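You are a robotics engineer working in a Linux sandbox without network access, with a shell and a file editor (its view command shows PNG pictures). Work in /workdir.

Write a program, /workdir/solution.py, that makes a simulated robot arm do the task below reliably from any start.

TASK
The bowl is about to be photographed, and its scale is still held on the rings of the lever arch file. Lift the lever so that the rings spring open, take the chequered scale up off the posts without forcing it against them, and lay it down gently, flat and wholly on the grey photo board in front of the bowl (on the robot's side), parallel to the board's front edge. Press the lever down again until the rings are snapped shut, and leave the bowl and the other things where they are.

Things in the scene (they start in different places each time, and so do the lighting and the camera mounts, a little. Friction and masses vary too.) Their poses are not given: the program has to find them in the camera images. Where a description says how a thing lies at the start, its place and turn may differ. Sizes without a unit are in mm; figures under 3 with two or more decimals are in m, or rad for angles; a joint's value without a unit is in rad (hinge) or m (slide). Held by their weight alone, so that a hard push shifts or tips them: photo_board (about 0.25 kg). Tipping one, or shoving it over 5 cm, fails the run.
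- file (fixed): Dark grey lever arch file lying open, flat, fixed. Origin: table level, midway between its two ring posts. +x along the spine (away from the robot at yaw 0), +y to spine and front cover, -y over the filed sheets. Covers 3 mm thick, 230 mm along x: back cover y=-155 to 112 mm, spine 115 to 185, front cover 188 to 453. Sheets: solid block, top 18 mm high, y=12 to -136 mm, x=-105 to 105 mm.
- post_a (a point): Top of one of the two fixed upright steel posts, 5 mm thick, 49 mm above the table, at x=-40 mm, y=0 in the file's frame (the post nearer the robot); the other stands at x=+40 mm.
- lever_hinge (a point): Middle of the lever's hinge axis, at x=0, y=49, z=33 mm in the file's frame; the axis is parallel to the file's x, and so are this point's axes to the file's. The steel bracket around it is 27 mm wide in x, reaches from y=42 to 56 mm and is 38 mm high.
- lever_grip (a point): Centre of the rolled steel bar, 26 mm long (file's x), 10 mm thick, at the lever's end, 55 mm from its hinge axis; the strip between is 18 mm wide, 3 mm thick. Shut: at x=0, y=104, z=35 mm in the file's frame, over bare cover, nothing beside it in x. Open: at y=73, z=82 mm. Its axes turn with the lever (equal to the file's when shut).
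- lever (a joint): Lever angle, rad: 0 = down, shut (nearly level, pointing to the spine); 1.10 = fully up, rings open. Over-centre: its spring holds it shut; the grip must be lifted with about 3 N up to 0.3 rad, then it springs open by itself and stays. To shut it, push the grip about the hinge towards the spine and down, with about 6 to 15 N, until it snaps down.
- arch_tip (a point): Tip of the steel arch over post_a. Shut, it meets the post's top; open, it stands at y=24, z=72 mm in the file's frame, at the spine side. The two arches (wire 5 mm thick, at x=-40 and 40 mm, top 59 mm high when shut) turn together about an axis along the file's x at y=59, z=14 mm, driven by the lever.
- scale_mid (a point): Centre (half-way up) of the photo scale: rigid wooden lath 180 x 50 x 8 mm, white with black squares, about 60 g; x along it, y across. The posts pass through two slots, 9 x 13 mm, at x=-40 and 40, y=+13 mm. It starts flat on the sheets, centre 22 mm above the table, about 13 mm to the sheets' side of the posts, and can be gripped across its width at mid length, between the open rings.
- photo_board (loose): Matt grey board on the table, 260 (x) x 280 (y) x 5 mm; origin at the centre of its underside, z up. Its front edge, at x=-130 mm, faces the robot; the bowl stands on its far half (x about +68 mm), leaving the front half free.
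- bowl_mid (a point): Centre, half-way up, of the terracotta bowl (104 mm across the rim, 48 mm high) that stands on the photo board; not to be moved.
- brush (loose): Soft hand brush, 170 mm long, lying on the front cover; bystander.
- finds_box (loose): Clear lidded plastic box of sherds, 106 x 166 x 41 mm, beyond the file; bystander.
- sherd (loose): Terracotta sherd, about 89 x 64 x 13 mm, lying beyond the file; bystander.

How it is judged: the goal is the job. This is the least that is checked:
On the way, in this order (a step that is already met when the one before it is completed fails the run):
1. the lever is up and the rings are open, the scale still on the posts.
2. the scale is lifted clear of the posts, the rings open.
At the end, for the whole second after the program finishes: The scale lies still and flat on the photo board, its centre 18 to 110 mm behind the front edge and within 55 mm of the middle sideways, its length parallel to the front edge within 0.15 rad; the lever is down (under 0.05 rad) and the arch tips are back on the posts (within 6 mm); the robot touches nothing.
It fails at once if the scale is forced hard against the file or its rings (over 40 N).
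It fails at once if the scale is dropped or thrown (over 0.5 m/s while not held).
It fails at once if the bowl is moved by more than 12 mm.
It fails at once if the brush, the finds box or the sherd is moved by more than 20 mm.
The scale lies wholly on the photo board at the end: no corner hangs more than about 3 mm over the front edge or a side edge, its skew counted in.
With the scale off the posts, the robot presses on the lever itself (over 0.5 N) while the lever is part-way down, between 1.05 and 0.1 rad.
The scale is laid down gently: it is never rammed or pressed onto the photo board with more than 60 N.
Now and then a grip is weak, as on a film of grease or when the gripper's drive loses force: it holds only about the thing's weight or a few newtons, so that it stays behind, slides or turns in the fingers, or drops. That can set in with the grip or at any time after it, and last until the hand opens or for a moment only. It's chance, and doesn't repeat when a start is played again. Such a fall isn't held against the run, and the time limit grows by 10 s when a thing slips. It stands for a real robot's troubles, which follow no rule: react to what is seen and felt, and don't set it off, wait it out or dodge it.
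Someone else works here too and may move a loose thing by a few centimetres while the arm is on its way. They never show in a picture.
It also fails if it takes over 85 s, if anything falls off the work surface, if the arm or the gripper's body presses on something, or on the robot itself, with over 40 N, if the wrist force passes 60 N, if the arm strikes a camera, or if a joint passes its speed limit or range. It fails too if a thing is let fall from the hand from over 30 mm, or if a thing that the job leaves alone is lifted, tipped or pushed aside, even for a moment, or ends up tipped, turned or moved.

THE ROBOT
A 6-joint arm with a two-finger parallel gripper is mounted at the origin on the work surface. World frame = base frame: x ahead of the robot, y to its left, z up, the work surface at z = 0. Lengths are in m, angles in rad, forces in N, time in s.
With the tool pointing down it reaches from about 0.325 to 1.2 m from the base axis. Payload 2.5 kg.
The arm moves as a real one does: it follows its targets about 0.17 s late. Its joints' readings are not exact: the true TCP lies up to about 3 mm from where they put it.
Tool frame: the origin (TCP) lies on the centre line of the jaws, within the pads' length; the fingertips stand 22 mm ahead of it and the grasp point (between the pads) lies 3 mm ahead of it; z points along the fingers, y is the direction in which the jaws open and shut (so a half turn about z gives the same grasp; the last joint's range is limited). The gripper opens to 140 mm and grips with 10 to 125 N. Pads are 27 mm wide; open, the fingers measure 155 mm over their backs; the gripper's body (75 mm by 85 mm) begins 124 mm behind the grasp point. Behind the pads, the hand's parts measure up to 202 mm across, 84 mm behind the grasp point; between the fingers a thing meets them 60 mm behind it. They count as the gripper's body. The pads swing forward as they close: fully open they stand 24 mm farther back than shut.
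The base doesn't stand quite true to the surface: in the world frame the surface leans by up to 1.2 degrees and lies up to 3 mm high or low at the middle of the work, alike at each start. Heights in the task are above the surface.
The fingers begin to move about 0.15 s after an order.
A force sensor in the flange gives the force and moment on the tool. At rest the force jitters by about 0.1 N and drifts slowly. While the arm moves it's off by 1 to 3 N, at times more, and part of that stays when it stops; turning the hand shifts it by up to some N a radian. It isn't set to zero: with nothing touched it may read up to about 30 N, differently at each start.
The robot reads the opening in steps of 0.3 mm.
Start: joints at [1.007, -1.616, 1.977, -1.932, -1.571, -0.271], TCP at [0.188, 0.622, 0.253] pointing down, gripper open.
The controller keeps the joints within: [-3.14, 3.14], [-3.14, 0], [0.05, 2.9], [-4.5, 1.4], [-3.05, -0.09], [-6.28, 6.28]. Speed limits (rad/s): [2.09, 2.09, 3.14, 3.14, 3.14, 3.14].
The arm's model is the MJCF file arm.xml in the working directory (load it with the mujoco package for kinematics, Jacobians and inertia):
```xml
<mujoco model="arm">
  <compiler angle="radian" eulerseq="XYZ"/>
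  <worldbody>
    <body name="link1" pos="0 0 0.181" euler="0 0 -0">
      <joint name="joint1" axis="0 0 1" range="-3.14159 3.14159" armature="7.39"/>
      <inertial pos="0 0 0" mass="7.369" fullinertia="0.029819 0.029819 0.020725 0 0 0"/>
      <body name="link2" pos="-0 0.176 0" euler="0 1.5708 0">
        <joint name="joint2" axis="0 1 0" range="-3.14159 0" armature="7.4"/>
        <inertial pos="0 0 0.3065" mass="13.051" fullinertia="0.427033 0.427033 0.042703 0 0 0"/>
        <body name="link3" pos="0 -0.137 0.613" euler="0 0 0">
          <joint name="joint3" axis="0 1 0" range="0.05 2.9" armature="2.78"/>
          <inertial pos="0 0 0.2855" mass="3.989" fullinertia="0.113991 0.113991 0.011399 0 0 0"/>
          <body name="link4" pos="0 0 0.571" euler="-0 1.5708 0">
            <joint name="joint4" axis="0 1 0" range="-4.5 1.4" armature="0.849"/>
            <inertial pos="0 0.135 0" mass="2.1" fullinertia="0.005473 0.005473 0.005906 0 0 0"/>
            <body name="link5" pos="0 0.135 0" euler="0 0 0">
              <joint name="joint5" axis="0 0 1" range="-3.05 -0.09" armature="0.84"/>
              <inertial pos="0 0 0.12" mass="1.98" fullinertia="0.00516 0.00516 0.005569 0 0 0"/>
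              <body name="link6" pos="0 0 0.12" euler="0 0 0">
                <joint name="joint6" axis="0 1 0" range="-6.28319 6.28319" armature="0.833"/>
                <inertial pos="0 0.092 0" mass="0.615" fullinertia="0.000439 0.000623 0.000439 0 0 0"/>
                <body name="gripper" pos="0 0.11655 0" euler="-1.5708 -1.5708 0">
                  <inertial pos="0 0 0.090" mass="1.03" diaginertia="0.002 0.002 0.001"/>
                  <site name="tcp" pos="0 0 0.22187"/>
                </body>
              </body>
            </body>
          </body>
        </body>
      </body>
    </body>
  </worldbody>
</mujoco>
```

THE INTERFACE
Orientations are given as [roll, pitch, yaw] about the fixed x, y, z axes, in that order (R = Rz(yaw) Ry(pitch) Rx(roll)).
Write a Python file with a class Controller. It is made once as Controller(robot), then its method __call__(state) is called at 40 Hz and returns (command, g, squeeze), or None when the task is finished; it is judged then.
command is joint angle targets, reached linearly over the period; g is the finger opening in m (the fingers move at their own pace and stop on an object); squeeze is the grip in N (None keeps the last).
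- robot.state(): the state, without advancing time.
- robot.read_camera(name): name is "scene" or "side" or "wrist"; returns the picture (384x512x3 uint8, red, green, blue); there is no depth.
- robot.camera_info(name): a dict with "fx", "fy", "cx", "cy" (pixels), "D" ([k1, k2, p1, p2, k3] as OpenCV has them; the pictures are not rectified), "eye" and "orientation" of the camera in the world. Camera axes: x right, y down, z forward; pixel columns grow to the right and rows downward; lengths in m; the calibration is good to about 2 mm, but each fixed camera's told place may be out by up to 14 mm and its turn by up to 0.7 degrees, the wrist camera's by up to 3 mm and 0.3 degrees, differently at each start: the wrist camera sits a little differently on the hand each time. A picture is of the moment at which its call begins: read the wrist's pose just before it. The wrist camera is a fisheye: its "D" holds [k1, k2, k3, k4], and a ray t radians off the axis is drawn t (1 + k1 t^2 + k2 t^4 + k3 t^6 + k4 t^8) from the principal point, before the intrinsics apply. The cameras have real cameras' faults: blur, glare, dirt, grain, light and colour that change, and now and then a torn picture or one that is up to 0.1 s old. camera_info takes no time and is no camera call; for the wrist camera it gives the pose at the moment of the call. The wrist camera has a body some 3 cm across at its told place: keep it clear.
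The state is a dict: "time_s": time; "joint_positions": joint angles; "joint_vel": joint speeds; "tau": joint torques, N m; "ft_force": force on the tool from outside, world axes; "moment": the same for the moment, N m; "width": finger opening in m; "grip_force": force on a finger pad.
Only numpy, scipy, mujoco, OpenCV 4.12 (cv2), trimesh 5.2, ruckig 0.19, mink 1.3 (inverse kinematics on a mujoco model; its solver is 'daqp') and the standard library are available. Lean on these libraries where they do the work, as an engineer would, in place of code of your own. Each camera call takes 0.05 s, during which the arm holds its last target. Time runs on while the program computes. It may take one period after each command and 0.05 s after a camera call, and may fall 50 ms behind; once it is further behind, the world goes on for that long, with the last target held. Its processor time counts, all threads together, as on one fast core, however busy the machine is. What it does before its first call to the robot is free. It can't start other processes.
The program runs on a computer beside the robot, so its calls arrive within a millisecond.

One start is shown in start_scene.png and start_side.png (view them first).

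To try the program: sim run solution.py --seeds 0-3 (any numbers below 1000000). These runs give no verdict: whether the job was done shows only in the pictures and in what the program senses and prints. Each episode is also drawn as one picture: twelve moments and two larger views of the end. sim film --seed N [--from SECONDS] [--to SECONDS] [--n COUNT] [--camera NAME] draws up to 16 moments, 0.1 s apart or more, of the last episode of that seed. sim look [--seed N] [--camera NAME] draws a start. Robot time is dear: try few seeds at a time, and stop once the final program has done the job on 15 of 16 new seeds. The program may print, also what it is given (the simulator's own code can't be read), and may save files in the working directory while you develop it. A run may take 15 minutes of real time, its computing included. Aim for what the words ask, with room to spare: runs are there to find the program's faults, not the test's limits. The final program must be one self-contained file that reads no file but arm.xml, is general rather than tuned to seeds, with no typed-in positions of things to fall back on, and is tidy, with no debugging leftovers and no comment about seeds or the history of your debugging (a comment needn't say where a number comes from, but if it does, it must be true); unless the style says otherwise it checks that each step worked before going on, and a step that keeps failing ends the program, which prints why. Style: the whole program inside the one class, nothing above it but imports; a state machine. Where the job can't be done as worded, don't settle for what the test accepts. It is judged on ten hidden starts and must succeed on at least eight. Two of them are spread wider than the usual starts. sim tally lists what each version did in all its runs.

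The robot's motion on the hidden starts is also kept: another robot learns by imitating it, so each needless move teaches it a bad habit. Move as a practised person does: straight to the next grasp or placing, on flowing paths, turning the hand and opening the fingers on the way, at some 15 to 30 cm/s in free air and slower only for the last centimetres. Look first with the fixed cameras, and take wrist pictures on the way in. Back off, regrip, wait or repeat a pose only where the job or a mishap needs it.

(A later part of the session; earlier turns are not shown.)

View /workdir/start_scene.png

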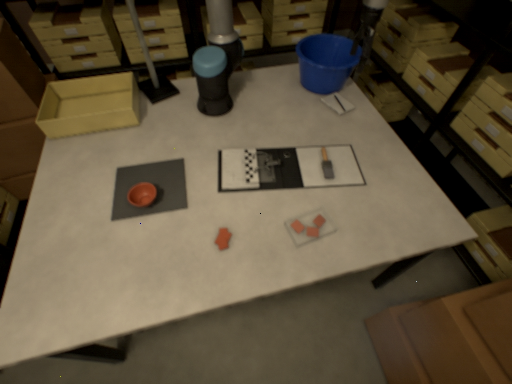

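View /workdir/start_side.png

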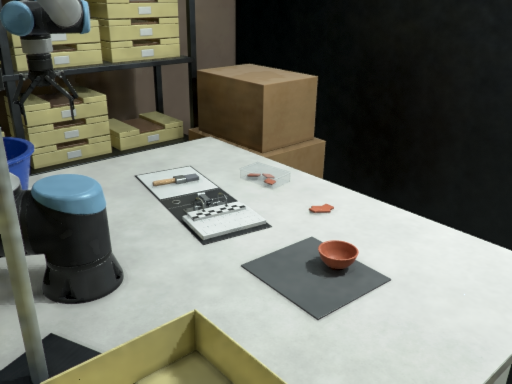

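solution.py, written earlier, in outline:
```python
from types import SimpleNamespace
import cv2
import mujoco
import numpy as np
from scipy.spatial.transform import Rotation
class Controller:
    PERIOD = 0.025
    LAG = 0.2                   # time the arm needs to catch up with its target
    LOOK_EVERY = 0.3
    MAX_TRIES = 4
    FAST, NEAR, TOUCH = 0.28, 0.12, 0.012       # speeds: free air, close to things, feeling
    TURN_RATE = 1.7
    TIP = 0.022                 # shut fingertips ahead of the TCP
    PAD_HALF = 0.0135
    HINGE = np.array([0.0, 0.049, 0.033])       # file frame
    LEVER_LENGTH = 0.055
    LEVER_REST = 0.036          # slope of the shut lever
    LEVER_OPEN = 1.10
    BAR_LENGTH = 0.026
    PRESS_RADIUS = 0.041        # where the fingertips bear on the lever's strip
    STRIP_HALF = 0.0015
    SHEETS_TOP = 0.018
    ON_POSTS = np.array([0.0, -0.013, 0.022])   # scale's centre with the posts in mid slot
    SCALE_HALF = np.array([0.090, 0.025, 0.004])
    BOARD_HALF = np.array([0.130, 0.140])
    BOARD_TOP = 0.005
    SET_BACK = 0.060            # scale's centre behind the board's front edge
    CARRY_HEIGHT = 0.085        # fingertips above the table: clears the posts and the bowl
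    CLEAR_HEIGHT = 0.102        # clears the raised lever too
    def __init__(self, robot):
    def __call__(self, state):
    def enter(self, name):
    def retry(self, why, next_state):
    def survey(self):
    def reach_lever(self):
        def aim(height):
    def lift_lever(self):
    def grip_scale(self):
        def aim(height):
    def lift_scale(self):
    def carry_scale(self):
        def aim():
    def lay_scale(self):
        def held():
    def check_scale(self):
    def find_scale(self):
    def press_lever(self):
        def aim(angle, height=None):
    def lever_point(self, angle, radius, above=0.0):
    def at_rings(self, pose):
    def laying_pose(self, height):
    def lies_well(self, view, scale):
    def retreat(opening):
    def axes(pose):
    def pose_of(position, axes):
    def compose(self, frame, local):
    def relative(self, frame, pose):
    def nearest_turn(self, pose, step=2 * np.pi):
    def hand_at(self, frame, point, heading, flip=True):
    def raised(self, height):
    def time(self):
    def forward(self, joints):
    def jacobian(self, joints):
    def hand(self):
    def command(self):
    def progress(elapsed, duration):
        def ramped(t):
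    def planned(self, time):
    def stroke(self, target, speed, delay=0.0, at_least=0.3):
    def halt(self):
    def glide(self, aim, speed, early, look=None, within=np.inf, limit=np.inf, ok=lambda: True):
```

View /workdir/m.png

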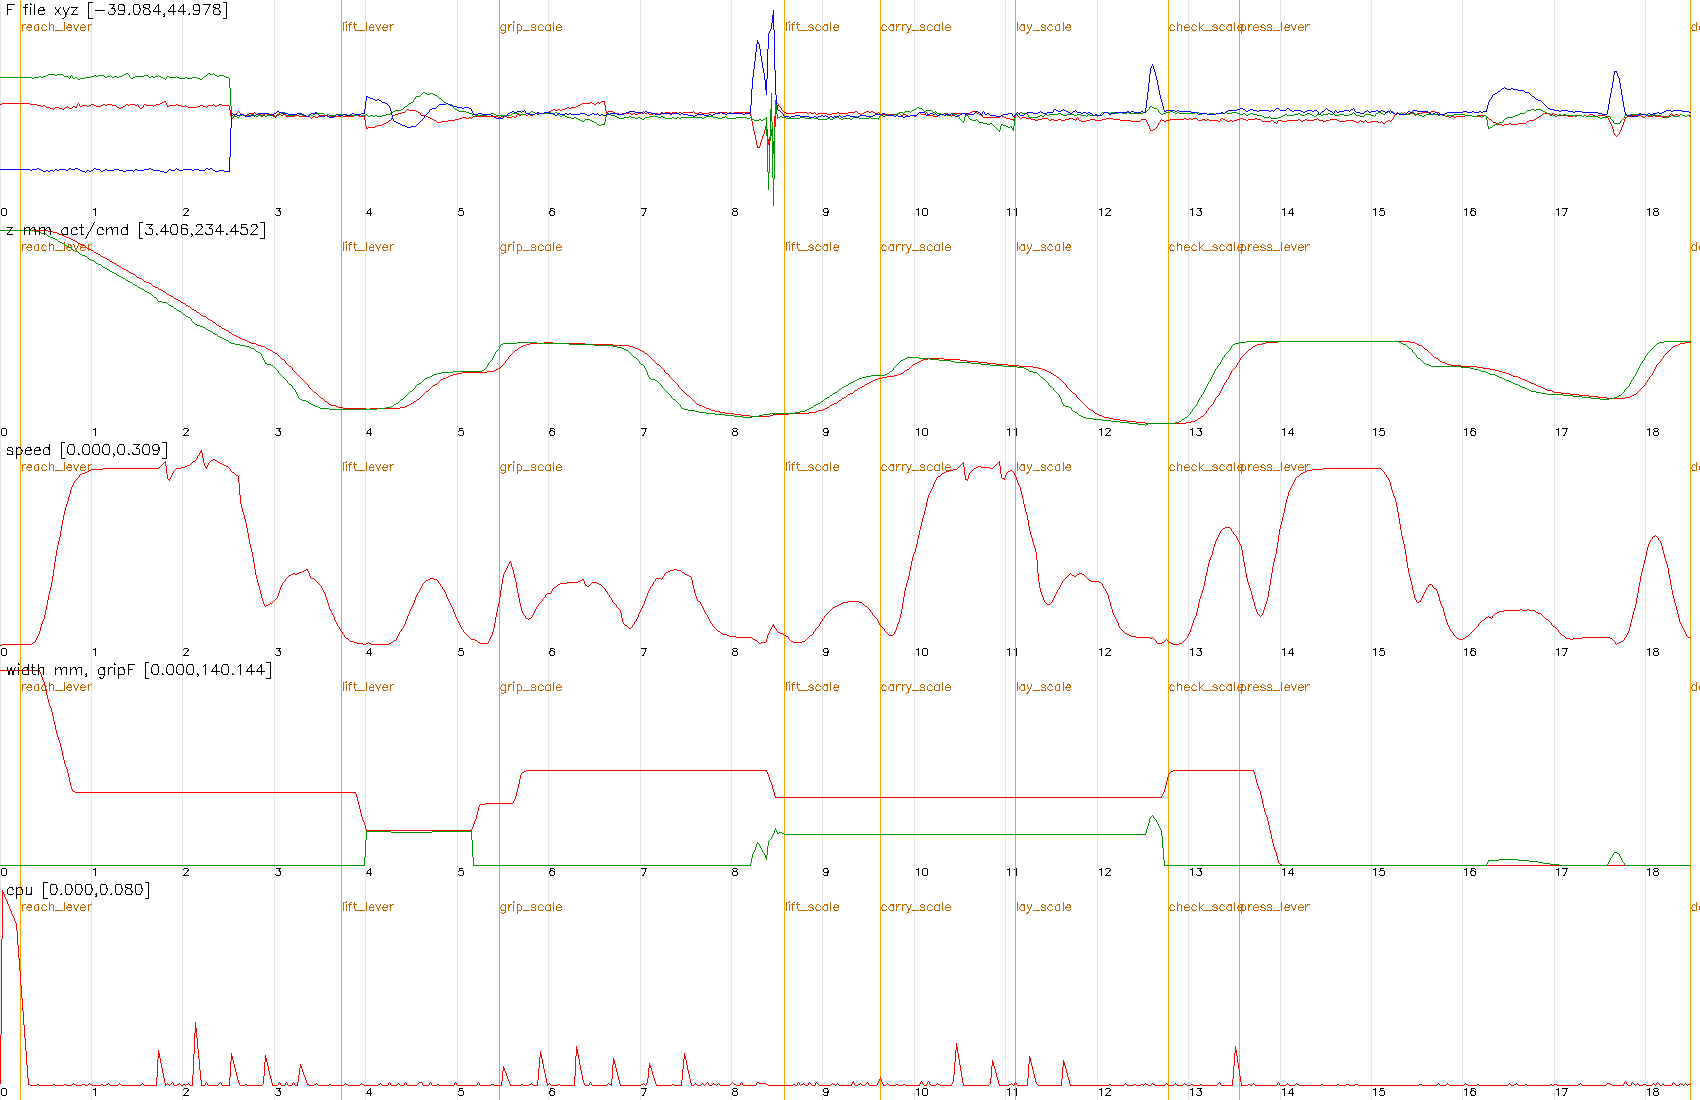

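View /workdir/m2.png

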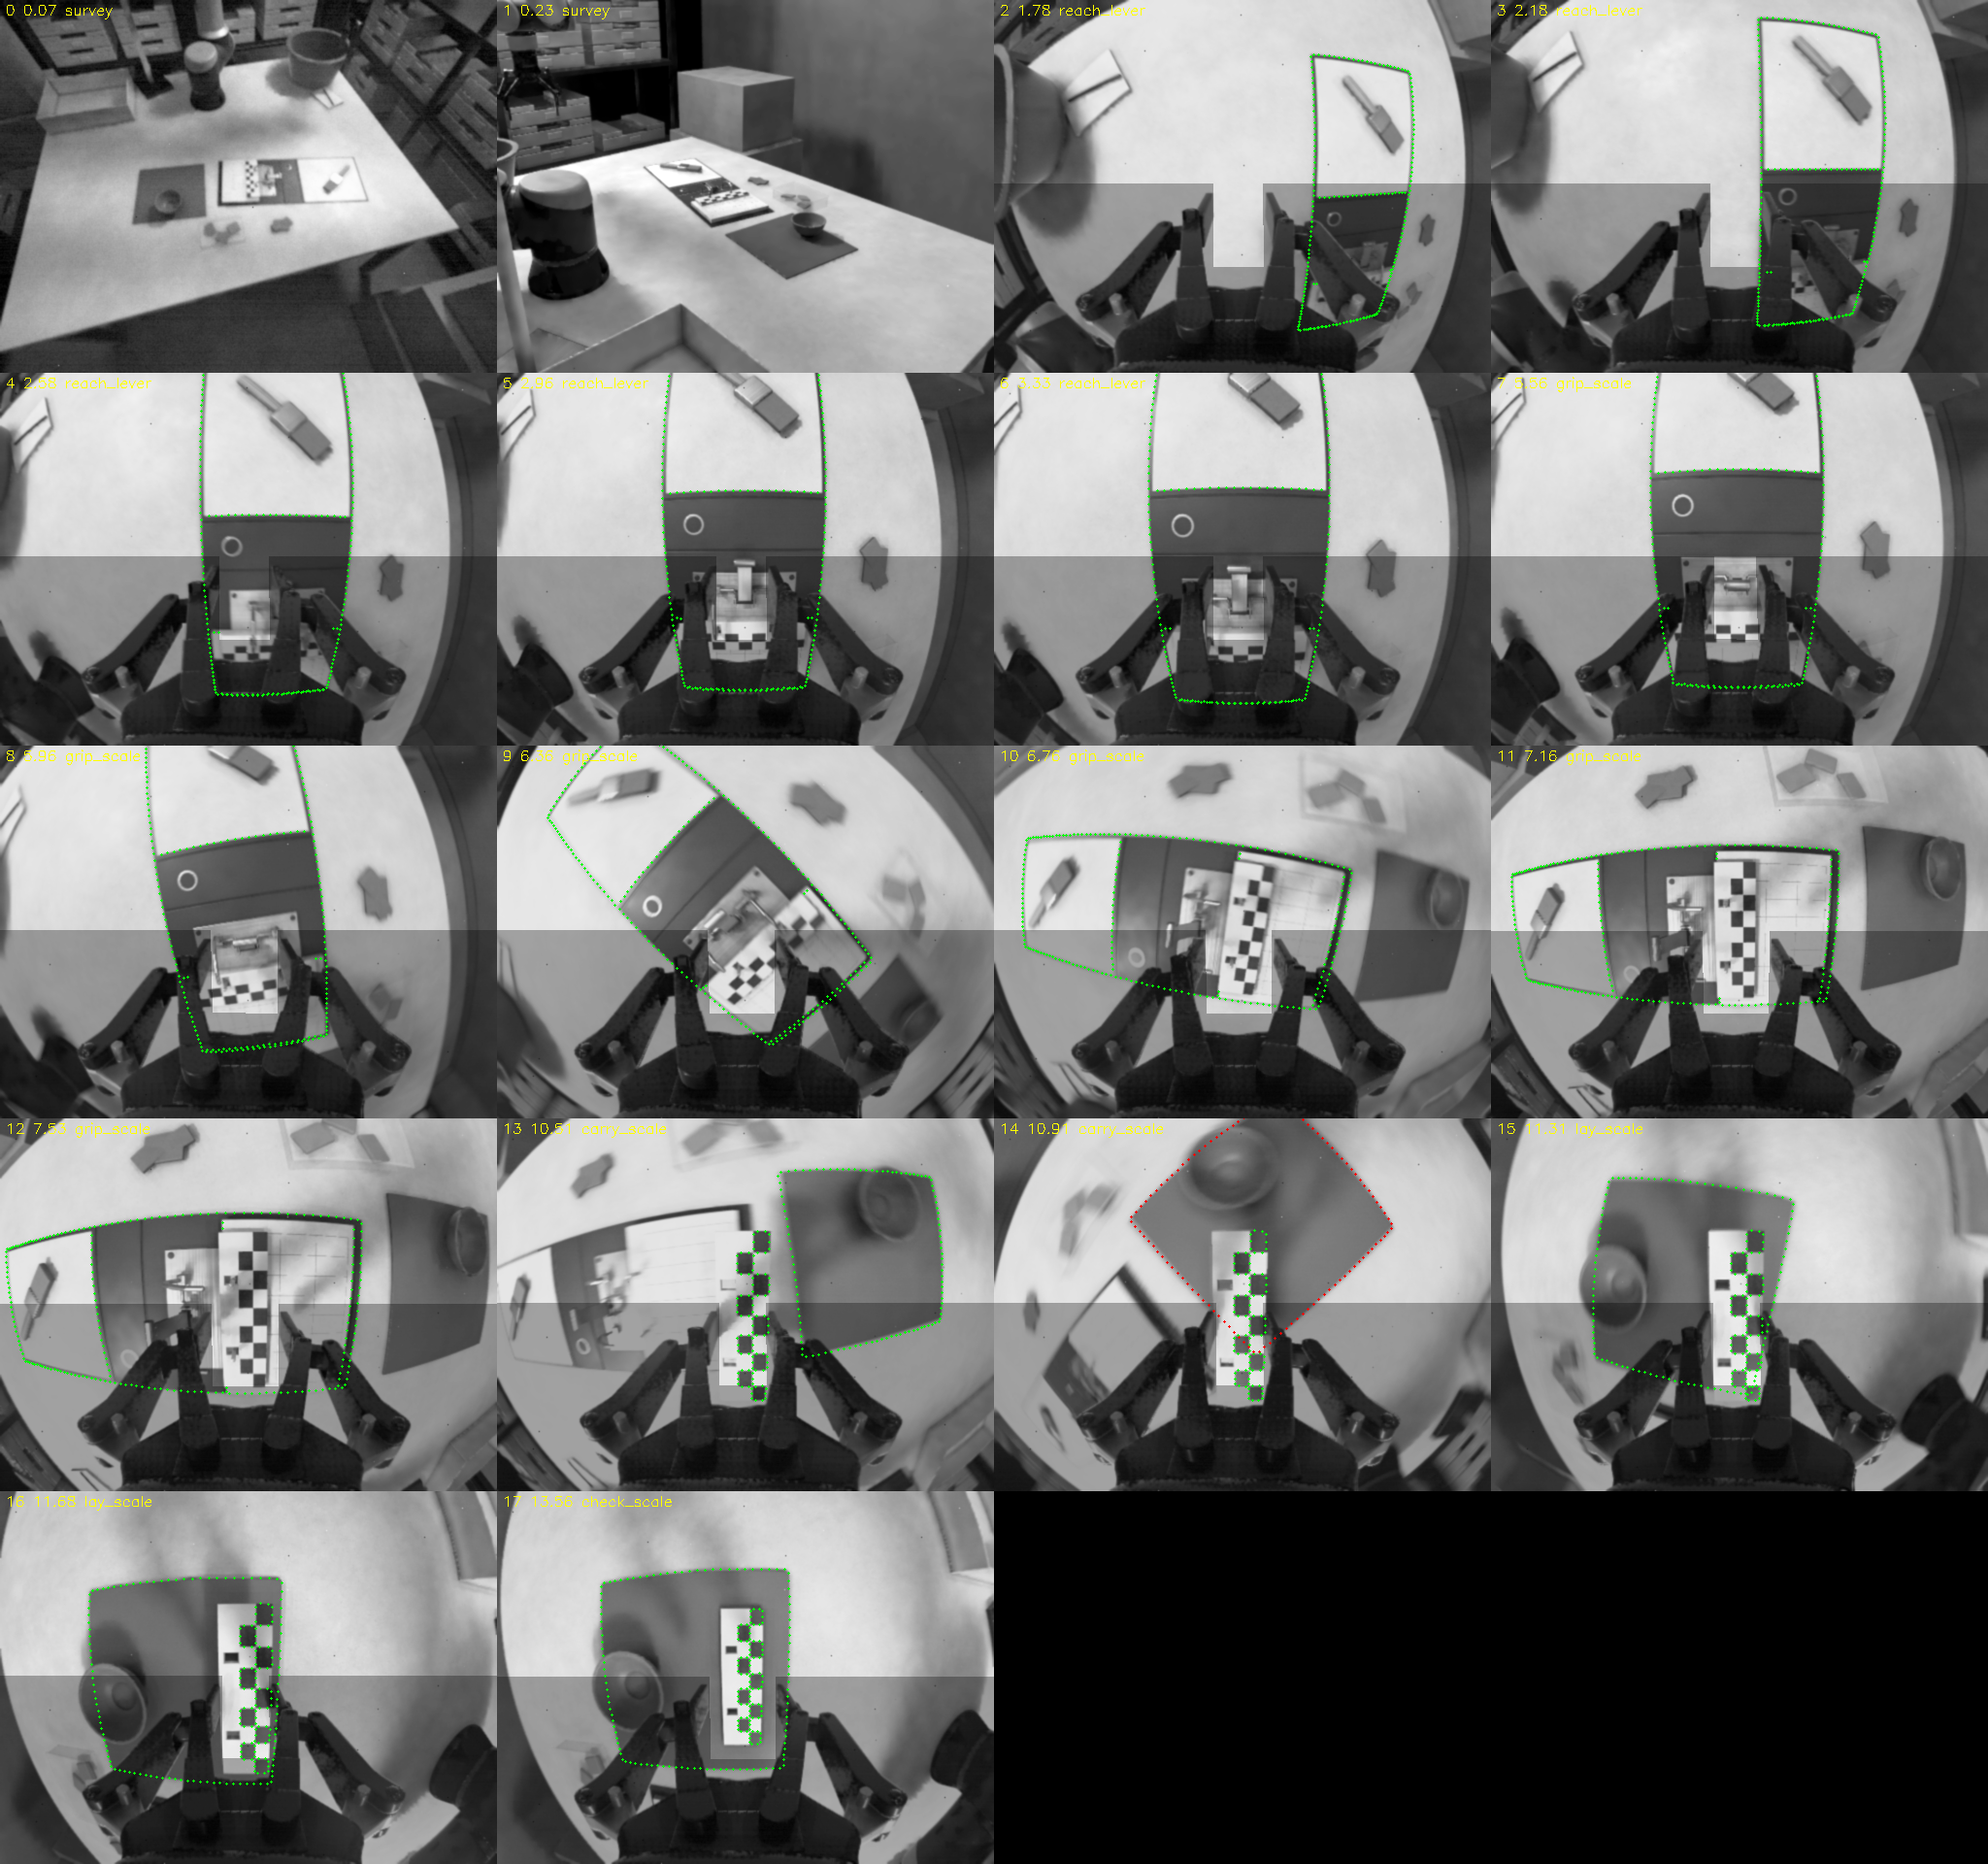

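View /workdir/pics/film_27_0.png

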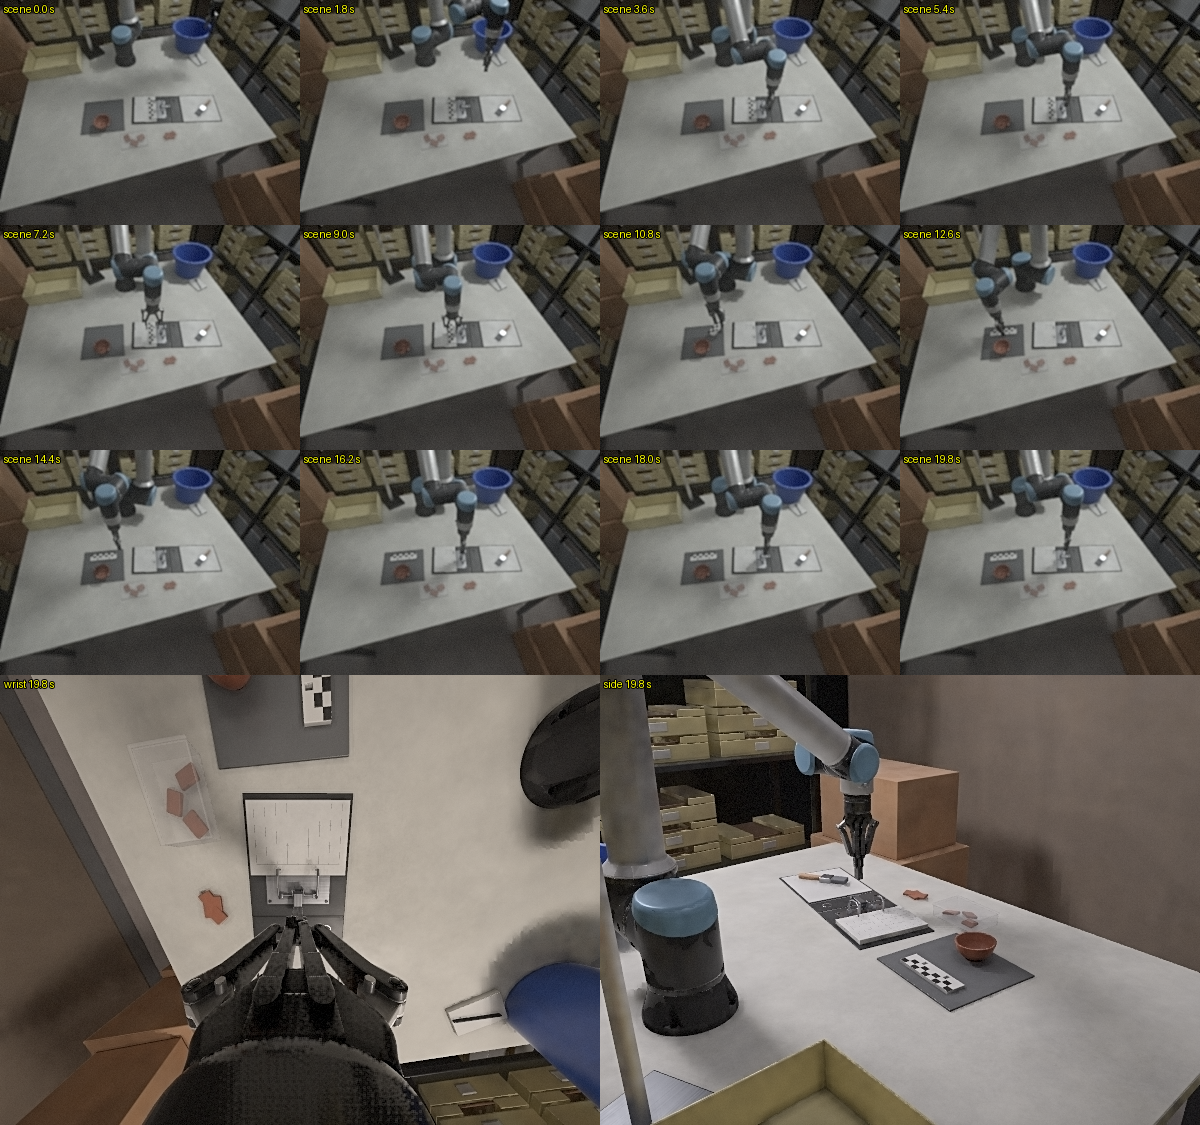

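```bash
cd /workdir; cat > t1.py <<'E'
import pickle,glob,numpy as np,cv2,time
from solution import *
np.set_printoptions(precision=4,suppress=True,linewidth=200)
L=pickle.load(open(sorted(glob.glob('d/r_*'))[0],'rb'));T=np.array(L['t'])
for a,b in((7.7,8.6),(12.3,12.8)):
  k=(T[:,0]>a)&(T[:,0]<b);print(np.c_[T[k,0],T[k,3]*1e3,T[k,9]*1e3,T[k,13:16]-T[k,16:19],T[k,19]*1e3,T[k,20]].round(2))
C=Controller(None);C.joints=np.array([0,-1.6,2,-1.9,-1.57,0]);C.now={'time_s':0}
for r in(.5,.4,.35,.325,.3,.28):
  C.goal=np.array([r,0,.02,0,0,0]);[C.command() for _ in range(5)];print(r,C.joints)
E
python t1.py
```

```text
[[  7.71  23.47  17.43   0.12  -1.26  -0.36  68.1    0.  ]
 [  7.73  22.31  17.14   0.27  -1.03  -0.29  68.1    0.  ]
 [  7.76  21.31  16.85   0.45  -1.24  -0.02  68.1    0.  ]
 [  7.78  20.46  16.55   0.58  -1.01  -0.56  68.1    0.  ]
 [  7.81  19.72  16.25   0.59  -1.57  -0.24  68.1    0.  ]
 [  7.83  19.1   15.95   0.22  -1.57   0.49  68.1    0.  ]
 [  7.86  18.56  15.65   0.62  -1.81   0.58  68.1    0.  ]
 [  7.88  18.08  15.35   0.31  -1.86   0.66  68.1    0.  ]
 [  7.91  17.65  15.05   0.51  -1.45   0.38  68.1    0.  ]
 [  7.93  17.25  14.75   0.68  -1.3    0.11  68.1    0.  ]
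 [  7.96  16.87  14.45   0.08  -1.81   0.24  68.1    0.  ]
 [  7.98  16.53  14.15   0.21  -1.93   0.21  68.1    0.  ]
 [  8.01  16.19  13.85   0.13  -1.79   0.51  68.1    0.  ]
 [  8.03  15.85  13.55   0.21  -1.84   0.34  68.1    0.  ]
 [  8.06  15.53  13.25   0.64  -1.5    0.2   68.1    0.  ]
 [  8.08  15.22  12.95   0.66  -1.34   0.36  68.1    0.  ]
 [  8.11  14.9   12.65   0.67  -1.5    0.35  68.1    0.  ]
 [  8.13  14.6   12.35   0.5   -1.64   0.11  68.1    0.  ]
 [  8.16  14.29  12.05   0.37  -1.63   0.38  68.1    0.  ]
 [  8.18  13.99  11.75   0.36  -1.7    0.43  68.1    0.  ]
 [  8.21  13.69  11.45   0.04  -1.59   0.83  68.1    0.  ]
 [  8.23  13.42  13.43  -4.51  -1.32  14.14  68.1    6.71]
 [  8.26  13.29  13.51 -10.32  -0.11  24.86  68.1   12.11]
 [  8.28  13.2   13.71 -14.57   0.82  32.05  68.1   15.82]
 [  8.31  13.22  14.06 -14.31   0.99  29.76  68.1   14.48]
 [  8.33  13.29  14.52 -11.38   0.09  23.7   68.1   11.44]
 [  8.36  13.39  15.05  -7.96  -0.45  16.57  68.1    7.93]
 [  8.38  13.49  15.59  -4.05  -0.59   8.73  68.1    4.02]
 [  8.41  13.75  16.05 -19.44 -28.54  34.94  64.45  16.56]
 [  8.43  14.26  16.39  -4.52  10.38  37.52  58.37  19.29]
 [  8.46  15.01  16.6  -24.62 -34.23  45.4   53.2   21.81]
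 [  8.48  15.58  16.68   6.09   5.04  10.68  48.64  26.52]
 [  8.51  15.97  16.69   3.95  -2.87   2.03  48.64  22.66]
 [  8.53  16.01  16.69   2.59  -1.7    1.09  48.64  23.07]
 [  8.56  16.06  16.69   1.2   -1.53   0.51  48.64  22.43]
 [  8.58  16.1   16.7    0.33  -1.44  -0.8   48.64  22.  ]]
[[12.31 11.57  9.25 -2.67  1.15  0.87 48.64 21.9 ]
 [12.33 11.23  8.95 -2.45  1.37  1.33 48.64 21.91]
 [12.36 10.91  8.65 -2.5   1.1   0.8  48.64 21.91]
 [12.38 10.58  8.35 -2.91  1.15  1.16 48.64 21.9 ]
 [12.41 10.27  8.05 -3.11  1.    0.64 48.64 21.91]
 [12.43  9.96  7.75 -2.74  1.08  0.83 48.64 21.91]
 [12.46  9.65  7.45 -2.85  1.01  0.74 48.64 21.91]
 [12.48  9.34  7.15 -2.11  0.95  1.11 48.64 21.9 ]
 [12.51  9.04  6.85 -2.03  1.22  0.79 48.64 21.91]
 [12.53  8.74  6.55 -2.12  1.29  0.97 48.64 21.9 ]
 [12.56  8.45  8.45 -4.    3.09 11.47 48.64 29.13]
 [12.58  8.33  8.45 -6.    4.91 19.27 48.64 34.39]
 [12.61  8.3   8.45 -5.98  4.7  21.34 48.64 35.6 ]
 [12.63  8.33  8.45 -5.52  3.82 17.53 48.64 32.83]
 [12.66  8.39  8.45 -4.42  3.2  13.9  48.64 30.43]
 [12.68  8.43  8.45 -3.38  1.57  9.36 48.64 27.39]
 [12.71  8.48  8.45 -2.01  0.51  6.16 48.64 24.8 ]
 [12.73  8.45  8.45 -2.74  1.02  1.3  52.9   0.  ]
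 [12.76  8.37  8.45 -2.38  1.13  1.78 58.67  0.  ]
 [12.78  8.35  8.46 -2.28  1.28  1.68 64.75  0.  ]]
0.5 [-0.3554 -1.6472  2.4527 -2.3763 -1.5708 -0.3554]
0.4 [-0.45   -1.869   2.6126 -2.3144 -1.5708 -0.45  ]
0.35 [-0.5203 -2.0174  2.6849 -2.2383 -1.5708 -0.5203]
0.325 [-0.565  -2.1072  2.718  -2.1816 -1.5708 -0.565 ]
0.3 [-0.6187 -2.211   2.7482 -2.1079 -1.5708 -0.6187]
0.28 [-0.6706 -2.307   2.7696 -2.0334 -1.5708 -0.6706]
```

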